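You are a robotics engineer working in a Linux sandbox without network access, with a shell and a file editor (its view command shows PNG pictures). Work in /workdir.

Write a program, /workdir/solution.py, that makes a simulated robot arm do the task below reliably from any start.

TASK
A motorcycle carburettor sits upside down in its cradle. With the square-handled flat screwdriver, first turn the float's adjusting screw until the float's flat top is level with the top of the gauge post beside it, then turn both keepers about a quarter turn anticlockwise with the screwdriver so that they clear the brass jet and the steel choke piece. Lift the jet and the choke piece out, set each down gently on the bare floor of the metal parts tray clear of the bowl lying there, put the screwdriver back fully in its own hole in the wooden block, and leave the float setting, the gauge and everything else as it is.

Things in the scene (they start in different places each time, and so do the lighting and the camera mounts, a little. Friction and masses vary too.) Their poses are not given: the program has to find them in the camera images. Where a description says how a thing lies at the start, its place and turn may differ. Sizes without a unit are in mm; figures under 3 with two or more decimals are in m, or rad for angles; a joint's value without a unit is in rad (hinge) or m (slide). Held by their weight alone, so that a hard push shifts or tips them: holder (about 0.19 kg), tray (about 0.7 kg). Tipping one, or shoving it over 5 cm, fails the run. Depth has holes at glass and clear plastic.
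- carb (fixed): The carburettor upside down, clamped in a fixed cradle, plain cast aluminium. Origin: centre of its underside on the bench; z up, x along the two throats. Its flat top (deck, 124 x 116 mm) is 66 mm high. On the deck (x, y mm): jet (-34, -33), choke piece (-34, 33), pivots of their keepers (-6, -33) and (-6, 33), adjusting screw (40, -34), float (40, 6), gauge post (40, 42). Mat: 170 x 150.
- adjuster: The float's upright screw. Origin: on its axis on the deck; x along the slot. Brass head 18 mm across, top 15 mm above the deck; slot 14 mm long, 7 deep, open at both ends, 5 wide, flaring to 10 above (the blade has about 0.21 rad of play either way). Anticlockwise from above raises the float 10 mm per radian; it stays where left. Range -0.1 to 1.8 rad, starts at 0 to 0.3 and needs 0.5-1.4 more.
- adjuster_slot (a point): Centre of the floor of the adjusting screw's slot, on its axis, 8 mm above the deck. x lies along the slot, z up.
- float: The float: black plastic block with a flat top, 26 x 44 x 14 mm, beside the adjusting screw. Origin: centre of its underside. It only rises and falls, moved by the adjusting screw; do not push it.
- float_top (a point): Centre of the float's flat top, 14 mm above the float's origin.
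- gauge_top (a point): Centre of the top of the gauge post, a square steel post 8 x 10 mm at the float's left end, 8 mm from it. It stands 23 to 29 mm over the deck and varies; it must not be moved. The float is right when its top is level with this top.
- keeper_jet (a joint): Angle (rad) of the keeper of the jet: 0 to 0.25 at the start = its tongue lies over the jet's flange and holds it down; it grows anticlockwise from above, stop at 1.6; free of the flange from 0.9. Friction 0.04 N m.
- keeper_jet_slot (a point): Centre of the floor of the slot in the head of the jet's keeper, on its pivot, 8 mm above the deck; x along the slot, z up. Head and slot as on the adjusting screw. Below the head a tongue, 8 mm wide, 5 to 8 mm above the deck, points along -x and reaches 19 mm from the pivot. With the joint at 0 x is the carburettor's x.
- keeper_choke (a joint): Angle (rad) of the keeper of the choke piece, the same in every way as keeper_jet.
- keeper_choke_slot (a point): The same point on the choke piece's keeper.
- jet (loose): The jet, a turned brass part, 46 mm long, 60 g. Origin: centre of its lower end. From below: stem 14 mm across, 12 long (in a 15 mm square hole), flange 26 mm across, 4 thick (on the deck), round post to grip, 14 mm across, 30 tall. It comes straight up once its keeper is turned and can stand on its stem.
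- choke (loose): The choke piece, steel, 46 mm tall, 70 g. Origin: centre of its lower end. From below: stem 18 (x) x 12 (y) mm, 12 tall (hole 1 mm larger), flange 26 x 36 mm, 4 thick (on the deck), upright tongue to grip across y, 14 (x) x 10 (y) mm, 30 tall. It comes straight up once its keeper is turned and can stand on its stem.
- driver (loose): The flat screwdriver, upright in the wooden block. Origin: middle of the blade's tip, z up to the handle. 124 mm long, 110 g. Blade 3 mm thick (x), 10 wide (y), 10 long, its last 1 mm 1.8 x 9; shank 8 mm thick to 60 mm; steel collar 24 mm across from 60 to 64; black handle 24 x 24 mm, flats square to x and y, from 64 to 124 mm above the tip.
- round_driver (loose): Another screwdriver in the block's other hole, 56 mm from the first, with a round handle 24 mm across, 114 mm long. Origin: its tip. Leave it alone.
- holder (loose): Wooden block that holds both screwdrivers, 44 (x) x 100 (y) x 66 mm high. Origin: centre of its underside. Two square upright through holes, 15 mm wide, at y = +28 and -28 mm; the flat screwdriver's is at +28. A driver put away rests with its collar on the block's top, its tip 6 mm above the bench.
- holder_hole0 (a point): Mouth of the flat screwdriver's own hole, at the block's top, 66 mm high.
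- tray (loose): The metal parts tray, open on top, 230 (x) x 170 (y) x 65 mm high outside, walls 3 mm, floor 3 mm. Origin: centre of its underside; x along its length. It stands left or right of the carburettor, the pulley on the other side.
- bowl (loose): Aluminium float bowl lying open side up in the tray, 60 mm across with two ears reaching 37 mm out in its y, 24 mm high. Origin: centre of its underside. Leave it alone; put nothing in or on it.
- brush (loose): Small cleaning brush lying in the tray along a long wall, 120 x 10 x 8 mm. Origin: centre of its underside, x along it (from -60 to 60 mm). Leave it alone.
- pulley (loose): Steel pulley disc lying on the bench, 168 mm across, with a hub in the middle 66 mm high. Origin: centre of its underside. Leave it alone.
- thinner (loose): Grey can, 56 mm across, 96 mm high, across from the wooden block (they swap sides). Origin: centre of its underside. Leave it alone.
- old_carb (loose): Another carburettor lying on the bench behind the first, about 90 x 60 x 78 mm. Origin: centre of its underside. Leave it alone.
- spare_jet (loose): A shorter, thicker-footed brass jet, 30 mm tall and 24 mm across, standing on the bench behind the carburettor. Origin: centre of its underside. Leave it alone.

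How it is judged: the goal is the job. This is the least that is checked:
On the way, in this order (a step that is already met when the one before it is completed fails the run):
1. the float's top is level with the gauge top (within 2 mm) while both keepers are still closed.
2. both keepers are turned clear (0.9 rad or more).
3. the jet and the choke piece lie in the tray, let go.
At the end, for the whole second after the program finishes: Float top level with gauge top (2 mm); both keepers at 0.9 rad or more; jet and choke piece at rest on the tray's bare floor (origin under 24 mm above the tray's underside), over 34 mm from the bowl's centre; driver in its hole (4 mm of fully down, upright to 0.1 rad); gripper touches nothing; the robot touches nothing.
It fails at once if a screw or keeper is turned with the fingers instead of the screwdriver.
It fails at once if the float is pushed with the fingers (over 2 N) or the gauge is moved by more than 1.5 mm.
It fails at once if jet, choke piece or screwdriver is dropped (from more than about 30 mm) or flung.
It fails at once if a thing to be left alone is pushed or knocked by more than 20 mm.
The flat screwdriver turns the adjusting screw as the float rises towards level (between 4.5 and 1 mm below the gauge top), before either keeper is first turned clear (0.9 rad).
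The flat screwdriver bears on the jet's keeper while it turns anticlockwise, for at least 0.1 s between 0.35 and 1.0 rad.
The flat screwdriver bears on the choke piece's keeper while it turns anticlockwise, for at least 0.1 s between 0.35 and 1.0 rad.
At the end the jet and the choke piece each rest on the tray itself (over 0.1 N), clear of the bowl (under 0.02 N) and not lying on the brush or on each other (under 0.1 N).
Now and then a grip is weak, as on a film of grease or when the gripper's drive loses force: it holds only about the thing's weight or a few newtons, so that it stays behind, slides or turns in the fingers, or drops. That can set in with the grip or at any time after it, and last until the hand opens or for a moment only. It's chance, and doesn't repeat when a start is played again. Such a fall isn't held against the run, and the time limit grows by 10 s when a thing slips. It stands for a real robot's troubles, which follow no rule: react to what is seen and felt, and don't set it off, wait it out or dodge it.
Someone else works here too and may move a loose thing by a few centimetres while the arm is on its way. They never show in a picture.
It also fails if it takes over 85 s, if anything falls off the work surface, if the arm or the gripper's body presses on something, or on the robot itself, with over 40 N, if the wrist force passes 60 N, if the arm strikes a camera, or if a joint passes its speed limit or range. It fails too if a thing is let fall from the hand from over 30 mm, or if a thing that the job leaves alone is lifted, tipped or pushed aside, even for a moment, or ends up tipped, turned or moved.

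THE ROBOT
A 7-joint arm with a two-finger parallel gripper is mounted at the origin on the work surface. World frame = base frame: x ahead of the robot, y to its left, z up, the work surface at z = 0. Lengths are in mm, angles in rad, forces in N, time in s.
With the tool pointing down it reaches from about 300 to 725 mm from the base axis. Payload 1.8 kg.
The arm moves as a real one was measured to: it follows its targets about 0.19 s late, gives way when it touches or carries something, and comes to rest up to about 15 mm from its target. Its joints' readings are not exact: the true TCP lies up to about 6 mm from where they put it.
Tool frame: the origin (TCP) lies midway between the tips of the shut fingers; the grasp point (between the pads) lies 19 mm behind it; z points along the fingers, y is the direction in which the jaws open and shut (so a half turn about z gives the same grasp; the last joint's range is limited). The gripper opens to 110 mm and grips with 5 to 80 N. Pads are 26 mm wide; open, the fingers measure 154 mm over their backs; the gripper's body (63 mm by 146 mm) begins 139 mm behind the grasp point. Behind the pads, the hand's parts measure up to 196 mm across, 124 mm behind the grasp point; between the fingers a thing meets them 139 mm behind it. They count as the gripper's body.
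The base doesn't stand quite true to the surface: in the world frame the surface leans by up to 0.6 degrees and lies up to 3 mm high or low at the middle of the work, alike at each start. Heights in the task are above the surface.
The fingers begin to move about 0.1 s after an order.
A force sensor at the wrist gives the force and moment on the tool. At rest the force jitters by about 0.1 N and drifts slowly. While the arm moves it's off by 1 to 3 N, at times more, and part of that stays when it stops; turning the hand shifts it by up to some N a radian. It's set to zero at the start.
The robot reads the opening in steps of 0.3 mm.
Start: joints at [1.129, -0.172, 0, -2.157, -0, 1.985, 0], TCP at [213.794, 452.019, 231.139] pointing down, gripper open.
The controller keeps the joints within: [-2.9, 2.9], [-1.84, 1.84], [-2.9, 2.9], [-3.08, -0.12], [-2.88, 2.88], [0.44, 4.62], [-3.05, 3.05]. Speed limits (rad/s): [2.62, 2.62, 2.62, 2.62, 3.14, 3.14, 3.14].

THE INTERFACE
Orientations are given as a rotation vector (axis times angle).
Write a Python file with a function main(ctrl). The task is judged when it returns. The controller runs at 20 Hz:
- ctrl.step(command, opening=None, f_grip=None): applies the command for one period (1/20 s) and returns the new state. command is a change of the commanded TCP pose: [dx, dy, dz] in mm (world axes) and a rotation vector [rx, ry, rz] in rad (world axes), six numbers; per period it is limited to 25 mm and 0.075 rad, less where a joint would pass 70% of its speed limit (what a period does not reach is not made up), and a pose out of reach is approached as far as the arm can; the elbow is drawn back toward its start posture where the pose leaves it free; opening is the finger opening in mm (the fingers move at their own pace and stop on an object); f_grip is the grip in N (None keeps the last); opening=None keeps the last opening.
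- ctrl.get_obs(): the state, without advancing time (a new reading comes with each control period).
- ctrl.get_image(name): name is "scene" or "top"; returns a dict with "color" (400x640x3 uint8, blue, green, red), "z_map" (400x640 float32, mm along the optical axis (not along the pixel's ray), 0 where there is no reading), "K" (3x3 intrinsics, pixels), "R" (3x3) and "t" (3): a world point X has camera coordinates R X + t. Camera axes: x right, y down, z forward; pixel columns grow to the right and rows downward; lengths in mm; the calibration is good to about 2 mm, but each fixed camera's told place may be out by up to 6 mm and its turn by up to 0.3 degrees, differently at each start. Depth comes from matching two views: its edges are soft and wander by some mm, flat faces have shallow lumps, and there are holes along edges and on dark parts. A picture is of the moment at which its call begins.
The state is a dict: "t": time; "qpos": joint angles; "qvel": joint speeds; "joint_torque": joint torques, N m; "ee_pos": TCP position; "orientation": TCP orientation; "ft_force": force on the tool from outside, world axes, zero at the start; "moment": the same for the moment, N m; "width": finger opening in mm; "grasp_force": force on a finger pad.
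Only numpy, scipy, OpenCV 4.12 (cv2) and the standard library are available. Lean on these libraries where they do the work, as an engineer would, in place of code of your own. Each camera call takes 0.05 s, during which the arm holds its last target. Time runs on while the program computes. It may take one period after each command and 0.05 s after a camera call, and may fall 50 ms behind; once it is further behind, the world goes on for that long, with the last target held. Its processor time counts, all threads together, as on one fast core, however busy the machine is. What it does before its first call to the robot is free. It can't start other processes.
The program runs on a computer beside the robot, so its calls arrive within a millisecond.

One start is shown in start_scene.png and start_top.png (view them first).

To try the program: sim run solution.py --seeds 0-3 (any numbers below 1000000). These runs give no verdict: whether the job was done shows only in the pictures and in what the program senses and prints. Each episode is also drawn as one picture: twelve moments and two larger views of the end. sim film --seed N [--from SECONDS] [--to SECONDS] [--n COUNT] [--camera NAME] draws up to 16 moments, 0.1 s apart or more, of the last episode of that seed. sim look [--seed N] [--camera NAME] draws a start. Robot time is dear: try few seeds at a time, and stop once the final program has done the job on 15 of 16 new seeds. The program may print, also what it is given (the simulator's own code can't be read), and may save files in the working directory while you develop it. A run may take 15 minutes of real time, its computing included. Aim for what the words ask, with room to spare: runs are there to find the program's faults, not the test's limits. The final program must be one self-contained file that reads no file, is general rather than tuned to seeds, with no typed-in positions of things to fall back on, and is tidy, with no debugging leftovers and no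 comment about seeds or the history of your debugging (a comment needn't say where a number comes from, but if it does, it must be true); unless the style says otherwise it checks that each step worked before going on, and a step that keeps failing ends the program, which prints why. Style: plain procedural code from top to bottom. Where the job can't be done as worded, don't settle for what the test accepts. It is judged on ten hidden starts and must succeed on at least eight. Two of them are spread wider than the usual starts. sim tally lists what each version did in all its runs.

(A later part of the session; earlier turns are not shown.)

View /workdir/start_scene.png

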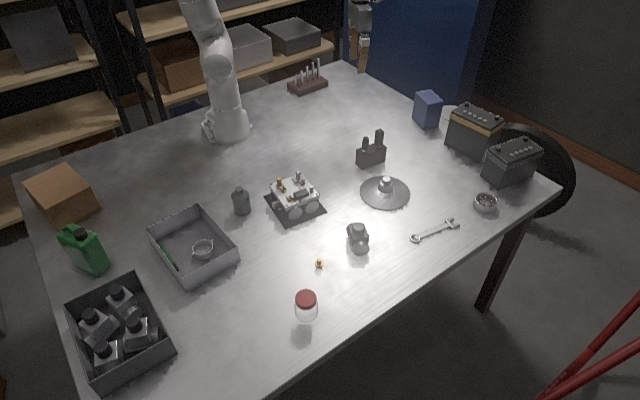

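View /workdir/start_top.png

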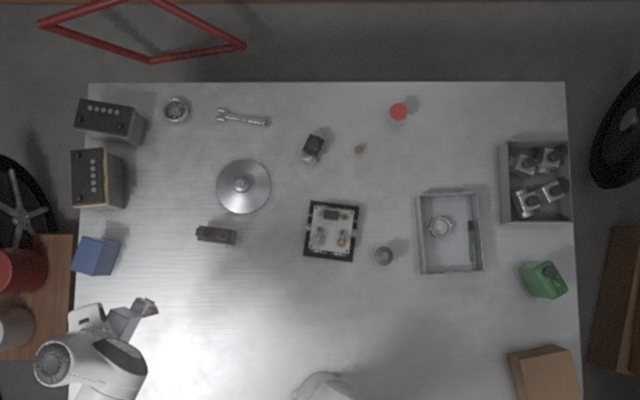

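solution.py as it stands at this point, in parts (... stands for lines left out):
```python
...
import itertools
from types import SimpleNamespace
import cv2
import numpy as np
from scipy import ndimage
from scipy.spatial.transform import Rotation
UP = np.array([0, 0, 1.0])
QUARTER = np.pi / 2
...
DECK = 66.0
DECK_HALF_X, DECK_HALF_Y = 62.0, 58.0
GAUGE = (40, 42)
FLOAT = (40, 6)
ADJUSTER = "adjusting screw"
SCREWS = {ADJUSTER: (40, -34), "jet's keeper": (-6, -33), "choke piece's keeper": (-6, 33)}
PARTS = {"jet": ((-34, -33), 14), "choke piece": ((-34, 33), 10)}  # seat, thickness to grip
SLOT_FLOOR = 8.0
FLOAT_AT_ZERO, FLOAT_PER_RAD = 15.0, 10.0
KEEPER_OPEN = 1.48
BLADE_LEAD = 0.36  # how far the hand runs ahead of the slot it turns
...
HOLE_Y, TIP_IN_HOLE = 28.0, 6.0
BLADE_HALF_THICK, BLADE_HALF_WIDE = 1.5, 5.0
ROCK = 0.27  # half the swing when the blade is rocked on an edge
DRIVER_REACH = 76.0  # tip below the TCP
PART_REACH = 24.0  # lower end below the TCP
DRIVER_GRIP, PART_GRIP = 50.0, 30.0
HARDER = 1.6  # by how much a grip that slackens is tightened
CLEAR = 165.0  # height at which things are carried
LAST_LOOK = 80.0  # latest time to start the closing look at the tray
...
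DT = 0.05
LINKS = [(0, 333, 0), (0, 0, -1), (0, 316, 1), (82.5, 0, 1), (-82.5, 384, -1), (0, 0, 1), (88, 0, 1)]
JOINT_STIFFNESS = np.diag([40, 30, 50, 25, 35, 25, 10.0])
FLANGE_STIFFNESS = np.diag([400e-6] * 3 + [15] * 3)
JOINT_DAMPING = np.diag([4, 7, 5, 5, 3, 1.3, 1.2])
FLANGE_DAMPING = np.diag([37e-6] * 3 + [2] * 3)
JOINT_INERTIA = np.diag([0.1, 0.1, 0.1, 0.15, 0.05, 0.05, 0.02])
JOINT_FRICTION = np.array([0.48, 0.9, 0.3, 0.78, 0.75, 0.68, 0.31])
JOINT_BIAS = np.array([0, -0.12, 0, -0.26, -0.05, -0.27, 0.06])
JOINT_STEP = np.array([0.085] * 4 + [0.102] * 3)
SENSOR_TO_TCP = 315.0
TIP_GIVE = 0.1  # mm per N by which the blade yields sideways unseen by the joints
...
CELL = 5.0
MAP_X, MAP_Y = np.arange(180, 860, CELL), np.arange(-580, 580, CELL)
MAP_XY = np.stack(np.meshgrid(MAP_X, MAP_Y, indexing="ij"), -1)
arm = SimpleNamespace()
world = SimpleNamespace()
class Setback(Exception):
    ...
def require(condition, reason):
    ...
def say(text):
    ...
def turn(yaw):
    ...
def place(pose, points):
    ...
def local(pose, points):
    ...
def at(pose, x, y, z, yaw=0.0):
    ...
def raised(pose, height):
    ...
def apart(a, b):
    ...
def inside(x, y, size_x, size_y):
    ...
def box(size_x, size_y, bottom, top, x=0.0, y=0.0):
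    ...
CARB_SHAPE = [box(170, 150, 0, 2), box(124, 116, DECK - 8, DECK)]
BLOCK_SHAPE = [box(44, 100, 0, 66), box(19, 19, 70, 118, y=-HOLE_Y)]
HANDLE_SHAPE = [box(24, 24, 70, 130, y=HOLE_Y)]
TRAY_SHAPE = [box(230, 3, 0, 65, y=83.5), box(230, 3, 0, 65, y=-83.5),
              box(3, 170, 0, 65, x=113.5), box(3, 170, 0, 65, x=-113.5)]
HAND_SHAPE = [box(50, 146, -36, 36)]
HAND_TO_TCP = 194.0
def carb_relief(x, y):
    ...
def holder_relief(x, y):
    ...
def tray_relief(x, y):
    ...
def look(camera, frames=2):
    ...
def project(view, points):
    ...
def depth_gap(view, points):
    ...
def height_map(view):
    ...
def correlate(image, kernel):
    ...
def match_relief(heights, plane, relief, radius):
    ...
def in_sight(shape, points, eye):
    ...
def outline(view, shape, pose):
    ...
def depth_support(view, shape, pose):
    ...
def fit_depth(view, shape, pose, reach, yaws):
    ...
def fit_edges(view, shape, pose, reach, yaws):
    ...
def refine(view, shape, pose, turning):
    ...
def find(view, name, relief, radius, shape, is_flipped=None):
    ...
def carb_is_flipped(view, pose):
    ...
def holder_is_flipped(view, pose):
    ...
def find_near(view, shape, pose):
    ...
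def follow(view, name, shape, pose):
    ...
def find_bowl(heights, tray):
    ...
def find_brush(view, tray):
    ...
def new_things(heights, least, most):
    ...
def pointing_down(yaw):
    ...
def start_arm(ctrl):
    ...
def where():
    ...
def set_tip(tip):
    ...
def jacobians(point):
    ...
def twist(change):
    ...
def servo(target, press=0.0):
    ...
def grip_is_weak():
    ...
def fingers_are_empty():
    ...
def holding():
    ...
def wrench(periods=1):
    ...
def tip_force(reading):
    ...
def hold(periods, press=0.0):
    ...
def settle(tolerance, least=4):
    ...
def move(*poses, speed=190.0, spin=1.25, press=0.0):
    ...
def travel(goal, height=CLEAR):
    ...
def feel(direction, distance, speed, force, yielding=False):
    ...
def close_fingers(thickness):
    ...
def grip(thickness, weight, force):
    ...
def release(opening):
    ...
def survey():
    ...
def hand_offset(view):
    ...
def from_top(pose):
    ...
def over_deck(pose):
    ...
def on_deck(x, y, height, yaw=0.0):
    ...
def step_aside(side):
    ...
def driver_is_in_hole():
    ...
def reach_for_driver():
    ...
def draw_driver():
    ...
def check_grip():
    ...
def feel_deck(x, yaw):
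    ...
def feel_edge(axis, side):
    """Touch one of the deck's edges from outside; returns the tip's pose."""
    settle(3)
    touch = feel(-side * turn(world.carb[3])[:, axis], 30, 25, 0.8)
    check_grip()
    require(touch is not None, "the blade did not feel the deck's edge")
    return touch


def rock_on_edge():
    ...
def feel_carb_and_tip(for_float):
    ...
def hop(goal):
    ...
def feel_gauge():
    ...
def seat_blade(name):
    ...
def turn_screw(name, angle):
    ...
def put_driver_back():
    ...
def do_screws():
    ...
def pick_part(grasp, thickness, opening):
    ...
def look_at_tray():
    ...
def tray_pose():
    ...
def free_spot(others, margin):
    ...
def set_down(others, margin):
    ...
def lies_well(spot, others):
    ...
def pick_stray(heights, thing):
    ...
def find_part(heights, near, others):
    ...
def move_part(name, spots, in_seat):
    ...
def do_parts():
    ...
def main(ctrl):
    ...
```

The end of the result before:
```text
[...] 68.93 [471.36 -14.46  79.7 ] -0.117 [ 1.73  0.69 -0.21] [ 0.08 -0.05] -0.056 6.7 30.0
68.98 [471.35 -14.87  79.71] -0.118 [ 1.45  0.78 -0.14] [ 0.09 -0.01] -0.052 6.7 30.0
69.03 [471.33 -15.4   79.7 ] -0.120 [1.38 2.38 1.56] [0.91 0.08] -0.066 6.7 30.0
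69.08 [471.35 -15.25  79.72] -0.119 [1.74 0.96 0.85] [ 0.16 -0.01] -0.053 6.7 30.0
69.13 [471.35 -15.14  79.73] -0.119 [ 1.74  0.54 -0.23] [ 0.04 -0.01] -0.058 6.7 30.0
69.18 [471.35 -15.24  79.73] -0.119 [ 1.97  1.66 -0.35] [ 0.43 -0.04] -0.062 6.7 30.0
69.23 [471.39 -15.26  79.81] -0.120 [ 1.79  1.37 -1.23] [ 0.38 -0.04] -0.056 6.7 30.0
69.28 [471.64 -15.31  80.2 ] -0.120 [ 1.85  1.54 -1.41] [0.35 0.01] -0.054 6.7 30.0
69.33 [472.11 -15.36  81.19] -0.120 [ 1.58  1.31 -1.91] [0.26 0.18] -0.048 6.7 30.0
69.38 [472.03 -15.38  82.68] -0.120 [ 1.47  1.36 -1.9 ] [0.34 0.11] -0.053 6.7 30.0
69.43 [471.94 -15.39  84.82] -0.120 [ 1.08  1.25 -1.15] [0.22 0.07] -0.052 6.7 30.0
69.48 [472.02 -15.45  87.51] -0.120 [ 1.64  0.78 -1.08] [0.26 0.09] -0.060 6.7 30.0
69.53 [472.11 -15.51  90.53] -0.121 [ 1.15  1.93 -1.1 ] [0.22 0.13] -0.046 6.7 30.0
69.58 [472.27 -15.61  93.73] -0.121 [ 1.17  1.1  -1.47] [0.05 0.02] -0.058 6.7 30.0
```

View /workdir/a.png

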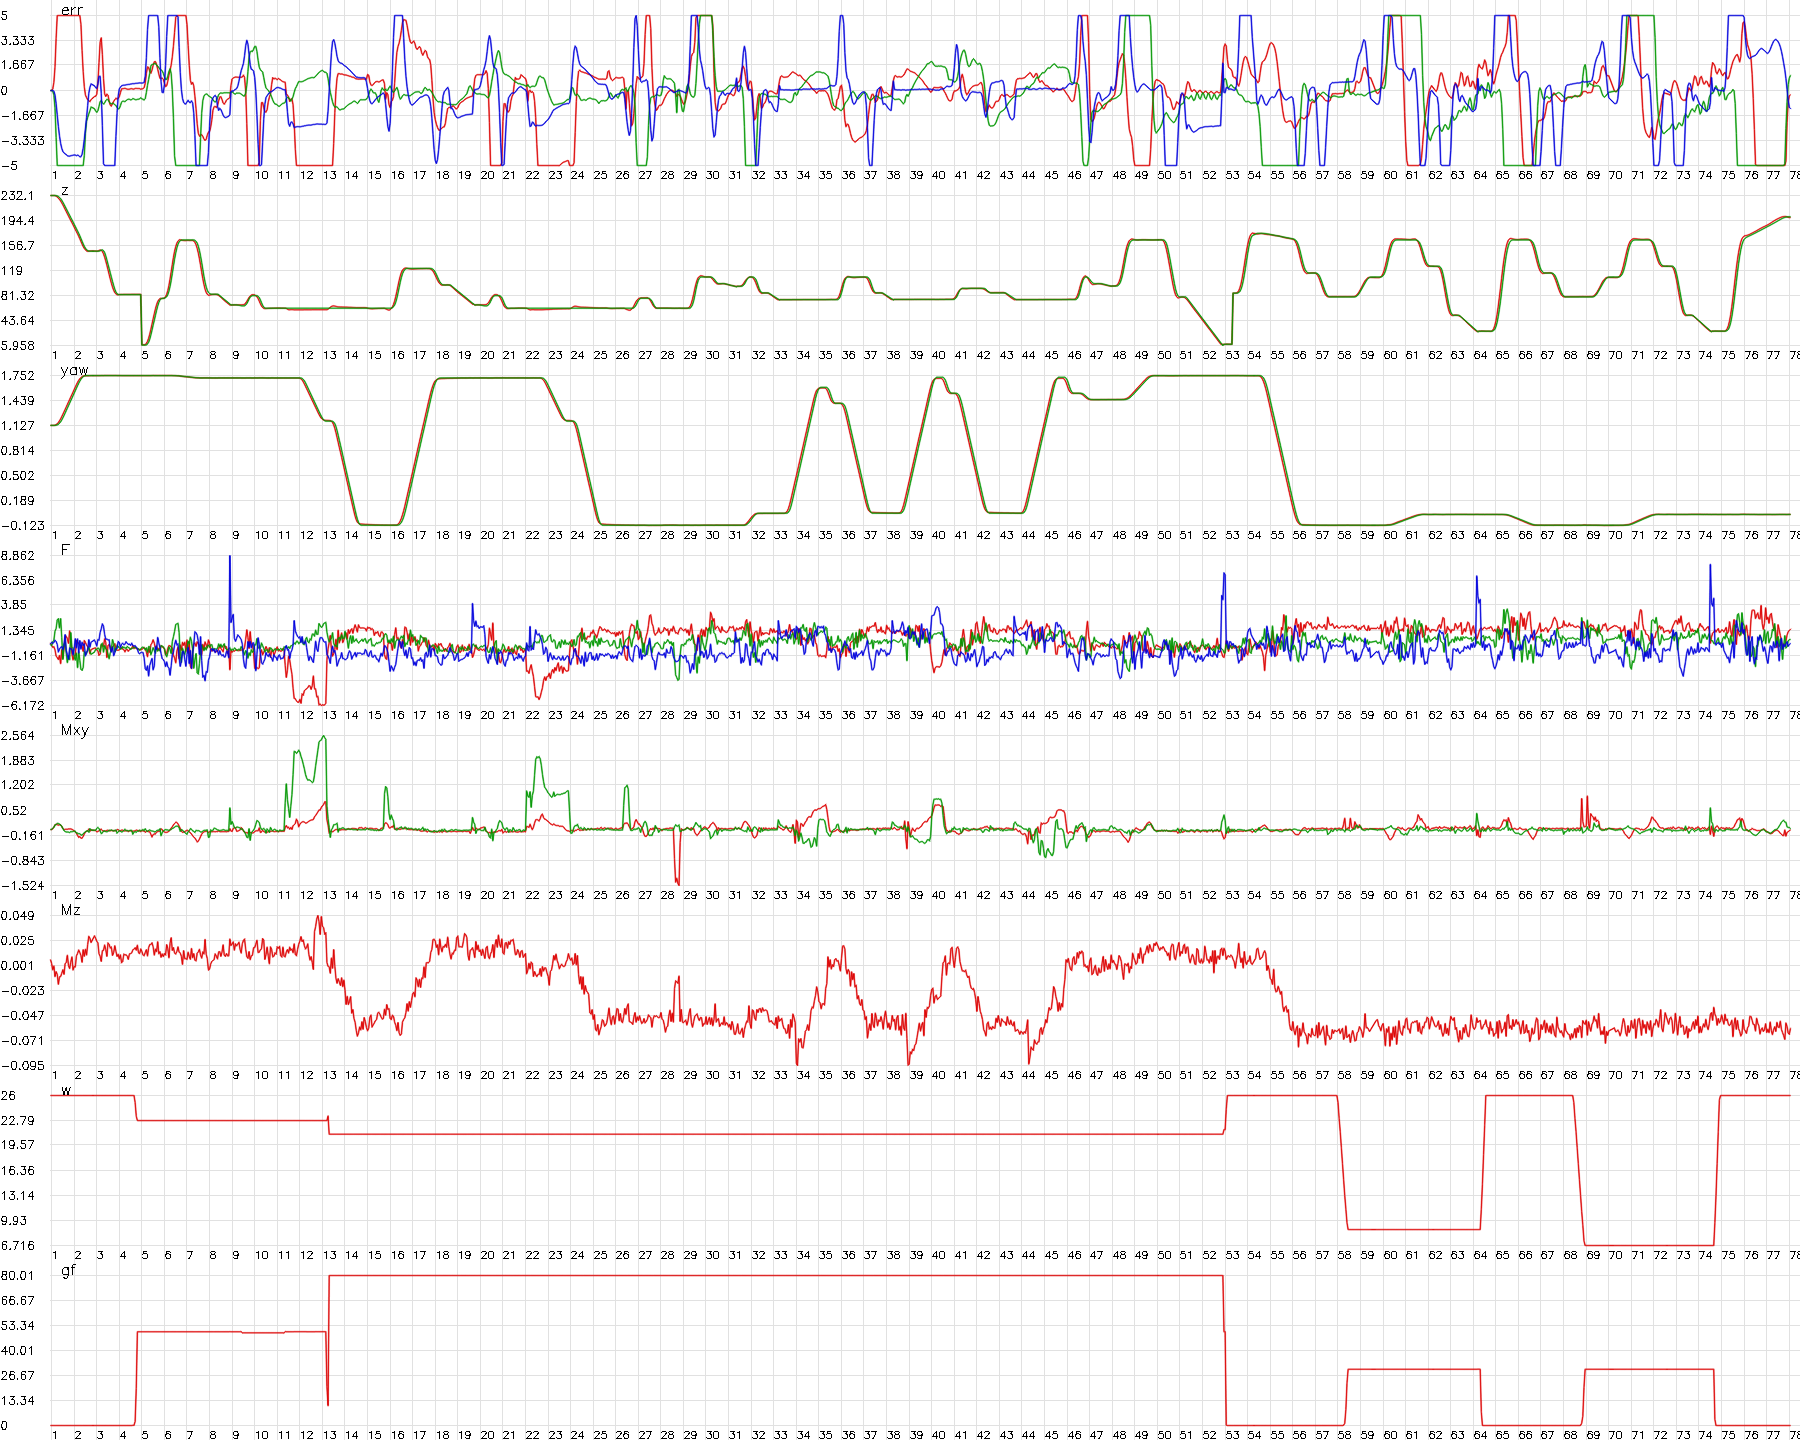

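```bash
cd /workdir && python3 - <<'EOF'
s=open('solution.py').read()
def rep(a,b):
    global s
    assert s.count(a)==1,(s.count(a),a)
    s=s.replace(a,b)
rep('''tip's pose."""
    settle(3)
''','''tip's pose."""
    check_grip()
    settle(3)
''')
open('solution.py','w').write(s)
EOF
cat > inj.py <<'EOF'

_step = _Log.step
_S = dict(t0=None)
def _inj(s, d, **k):
    t = arm.obs['t']
    if MODE == 'weak':
        if hasattr(world, 'want') and _S.get('on', True):
            if k['opening'] > 30: _S['on'] = False
            else: k['f_grip'] = 10
    if MODE == 'part':
        if arm.weight == 0.65 and 'p' not in _S and arm.targets[0][2] > 125 and apart(where(), world.carb) > 110:
            _S['p'] = t
        if 'p' in _S and t < _S['p'] + .3: k['opening'] = 25
    return _step(s, d, **k)
_Log.step = _inj
EOF
for m in weak part; do (cat solution.py hook2.py wrap.py inj.py; echo "MODE='$m'") > dev_$m.py; done
sim run dev_weak.py --seeds 32; sim run dev_part.py --seeds 33-34
```

```text
seed 32: ran (82.06 s, 0.76 s of it while the program computed)
  peaks (forces smoothed over 0.04 s; joint_speed as a share of its limit): {'wrist_N': 8.29, 'joint_speed': 0.43}
  printed:
     20.9 s  gauge top is 25.3 mm over the deck
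     25.2 s  adjusting screw turned to 1.01 rad against 0.048 N m
     27.8 s  setback: the grip on the screwdriver slackened
     33.4 s  screwdriver put back, -0.5 mm from the height it was taken at
     46.3 s  jet's keeper turned to 1.47 rad against 0.056 N m
     51.9 s  choke piece's keeper turned to 1.46 rad against 0.064 N m
     57.0 s  screwdriver put back, -0.7 mm from the height it was taken at
     67.7 s  jet is in the tray
     77.4 s  choke piece is in the tray
     80.7 s  done
    log 3971
seed 32 drawn, picture: /workdir/pics/film_49_32.png
1 run
seed 33: ran (57.36 s, 0.61 s of it while the program computed)
  peaks (forces smoothed over 0.04 s; joint_speed as a share of its limit): {'wrist_N': 7.59, 'joint_speed': 0.43}
  printed:
     20.8 s  gauge top is 25.1 mm over the deck
     25.3 s  adjusting screw turned to 1.00 rad against 0.054 N m
     30.2 s  jet's keeper turned to 1.47 rad against 0.059 N m
     35.5 s  choke piece's keeper turned to 1.47 rad against 0.057 N m
     41.3 s  screwdriver put back, -0.3 mm from the height it was taken at
     49.8 s  setback with the jet: it fell on the way
     53.3 s  setback with the jet: the fingers have no room round it
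     54.5 s  setback with the jet: the fingers have no room round it
     55.7 s  setback with the jet: the fingers have no room round it
     56.1 s  stopped: moving the jet keeps failing
    log 3244
seed 34: ran (79.77 s, 0.72 s of it while the program computed)
  peaks (forces smoothed over 0.04 s; joint_speed as a share of its limit): {'wrist_N': 9.54, 'joint_speed': 0.56}
  printed:
     19.9 s  gauge top is 28.6 mm over the deck
     24.2 s  adjusting screw turned to 1.35 rad against 0.055 N m
     29.4 s  jet's keeper turned to 1.47 rad against 0.061 N m
     34.5 s  choke piece's keeper turned to 1.47 rad against 0.054 N m
     39.8 s  screwdriver put back, -0.2 mm from the height it was taken at
     48.9 s  setback with the jet: it fell on the way
     64.4 s  jet is in the tray
     74.3 s  choke piece is in the tray
     77.5 s  the jet is not standing clear where it was left
     78.3 s  jet is in the tray
     78.3 s  done
    log 4767
seed 33 drawn, picture: /workdir/pics/film_51_33.png
seed 34 drawn, picture: /workdir/pics/film_51_34.png
2 run
```

View /workdir/pics/film_51_33.png

View /workdir/pics/film_51_34.png

```bash
cd /workdir && cat off.py; sim tally | tail -5
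```

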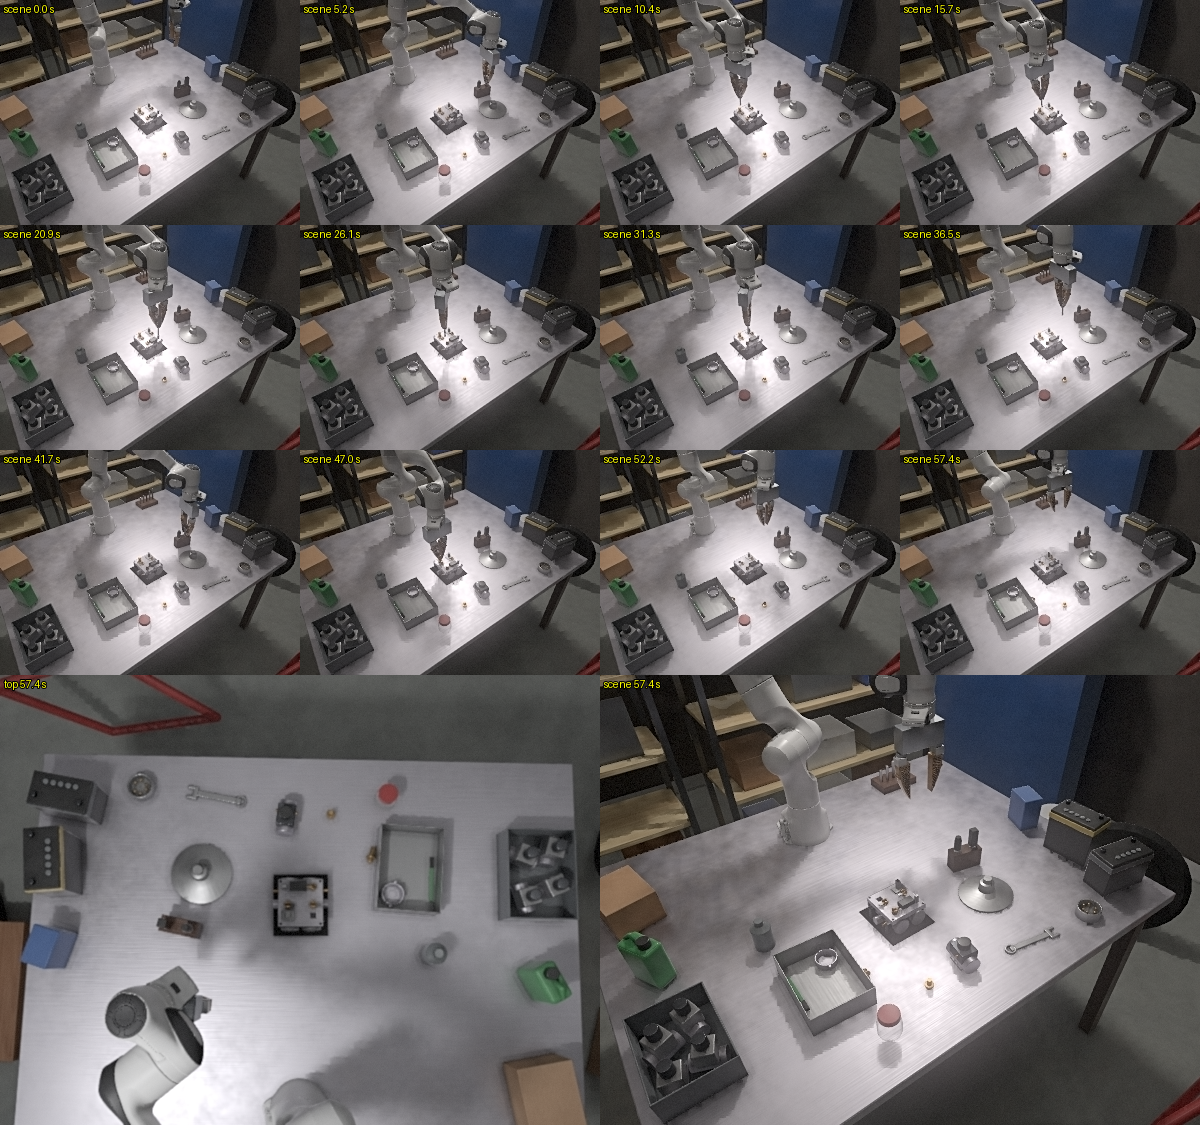

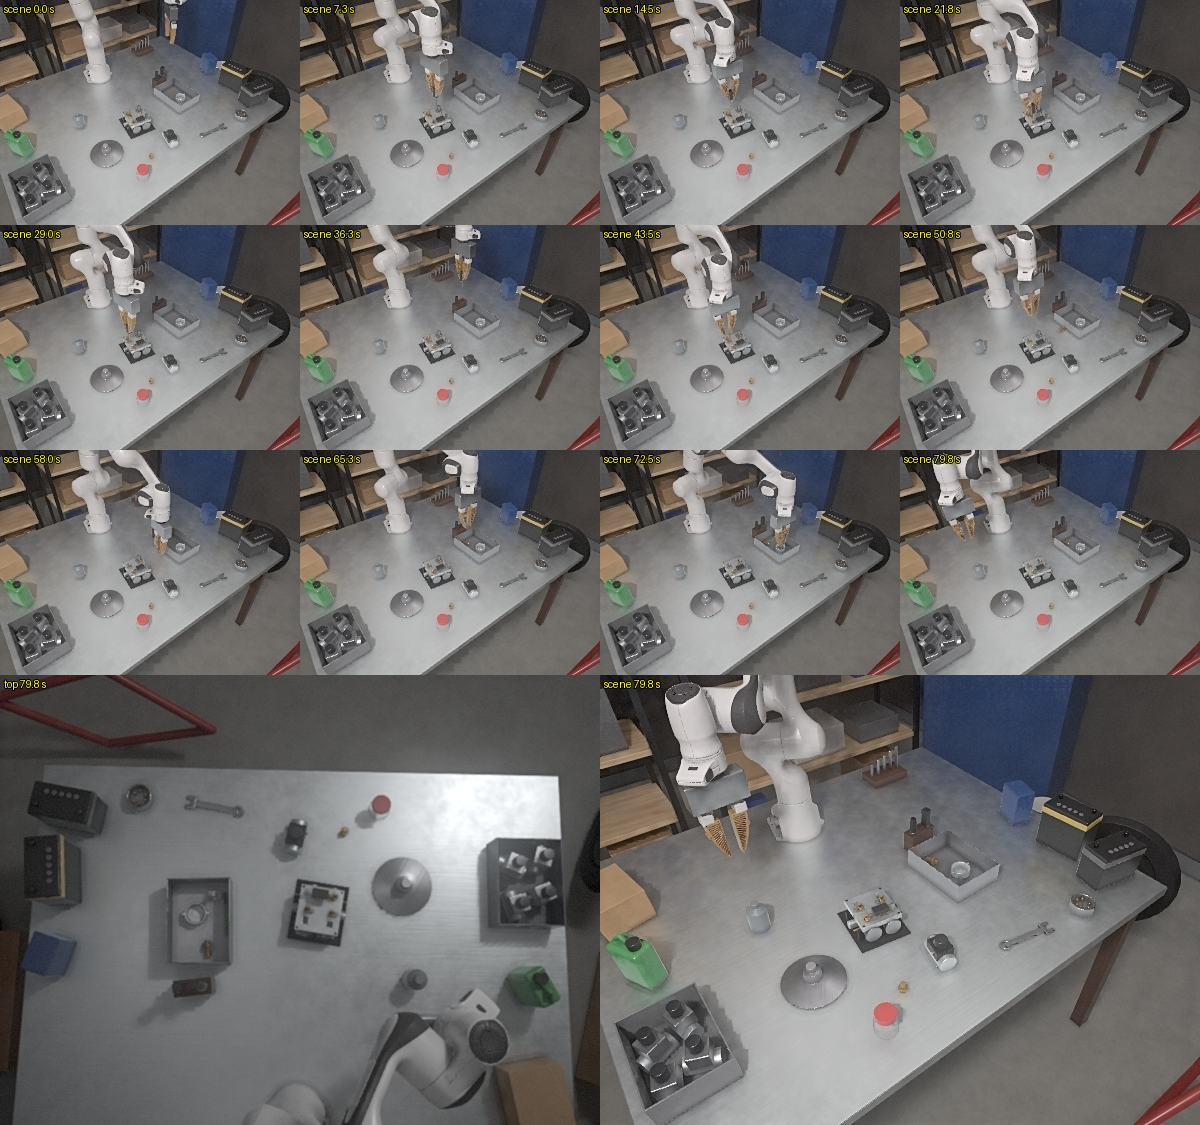

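```text
import pickle,glob,time,numpy as np
import solution as S
np.set_printoptions(precision=2,suppress=True,linewidth=170)
class Play:
    def __init__(s,I): s.I=list(I);s.o=I[0][1]
    def get_obs(s): return s.o
    def get_image(s,n):
        while s.I[0][0]!=n: s.I.pop(0)
        _,s.o,im=s.I.pop(0);return im
for f in sorted(glob.glob('d/log_*.pkl')):
    L,I=pickle.load(open(f,'rb'));c=Play(I);S.start_arm(c);t=time.process_time();S.survey();w=S.world;t=time.process_time()-t
    c=Play(I);S.arm.ctrl=c;top=S.look('top',3)
    mis=[S.match_relief(w.heights,w.plane,r,a) for r,a in((S.carb_relief,124),(S.holder_relief,80),(S.tray_relief,164))]
    p=mis[1][0];hh=[np.sort(np.nan_to_num(w.heights[S.apart(S.MAP_XY,S.place(p,[0,y,0]))<22]))[-10:].mean() for y in (28,-28)]
    print(f[6:10],'%.2f'%t,w.carb_in_top[3].round(2),w.holder[3].round(2),w.bowl,np.array([m[1] for m in mis]),np.array(hh),end=' sup')
    k=3
    while k<len(I)-1:
        S.arm.ctrl=Play(I[k:]);v=S.look(I[k][0])
        if I[k][0]=='scene': print(' %.1f'%S.depth_support(v,S.HANDLE_SHAPE,w.holder),end='')
        else:
            h=S.height_map(v)[0];b=S.find_bowl(h,w.tray+w.tray_to_top);print(' [%s]'%('-' if b is None else '%.0f'%S.apart(b,w.bowl)),end='')
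        k+=2
    if len(I)>20: print([(*t.pose[:3].round().tolist(),len(t.points)*25,round(t.top)) for t in S.new_things(h,200,9000)],end='')
    print()
version 12, dev_miss.py: 2 runs, on seeds 26-27; peak wrist force 10 N, highest fall 164 mm, largest shift of a thing to be left alone 128 mm
version 13, dev.py: 4 runs, on seeds 28-31; peak wrist force 10 N, highest fall 0 mm, largest shift of a thing to be left alone 0 mm
version 14, dev_weak.py: 1 runs, on seeds 32; peak wrist force 8 N, highest fall 0 mm, largest shift of a thing to be left alone 2 mm
version 15, dev_part.py: 2 runs, on seeds 33-34; peak wrist force 10 N, highest fall 125 mm, largest shift of a thing to be left alone 0 mm
The program as it stands hasn't run.
```

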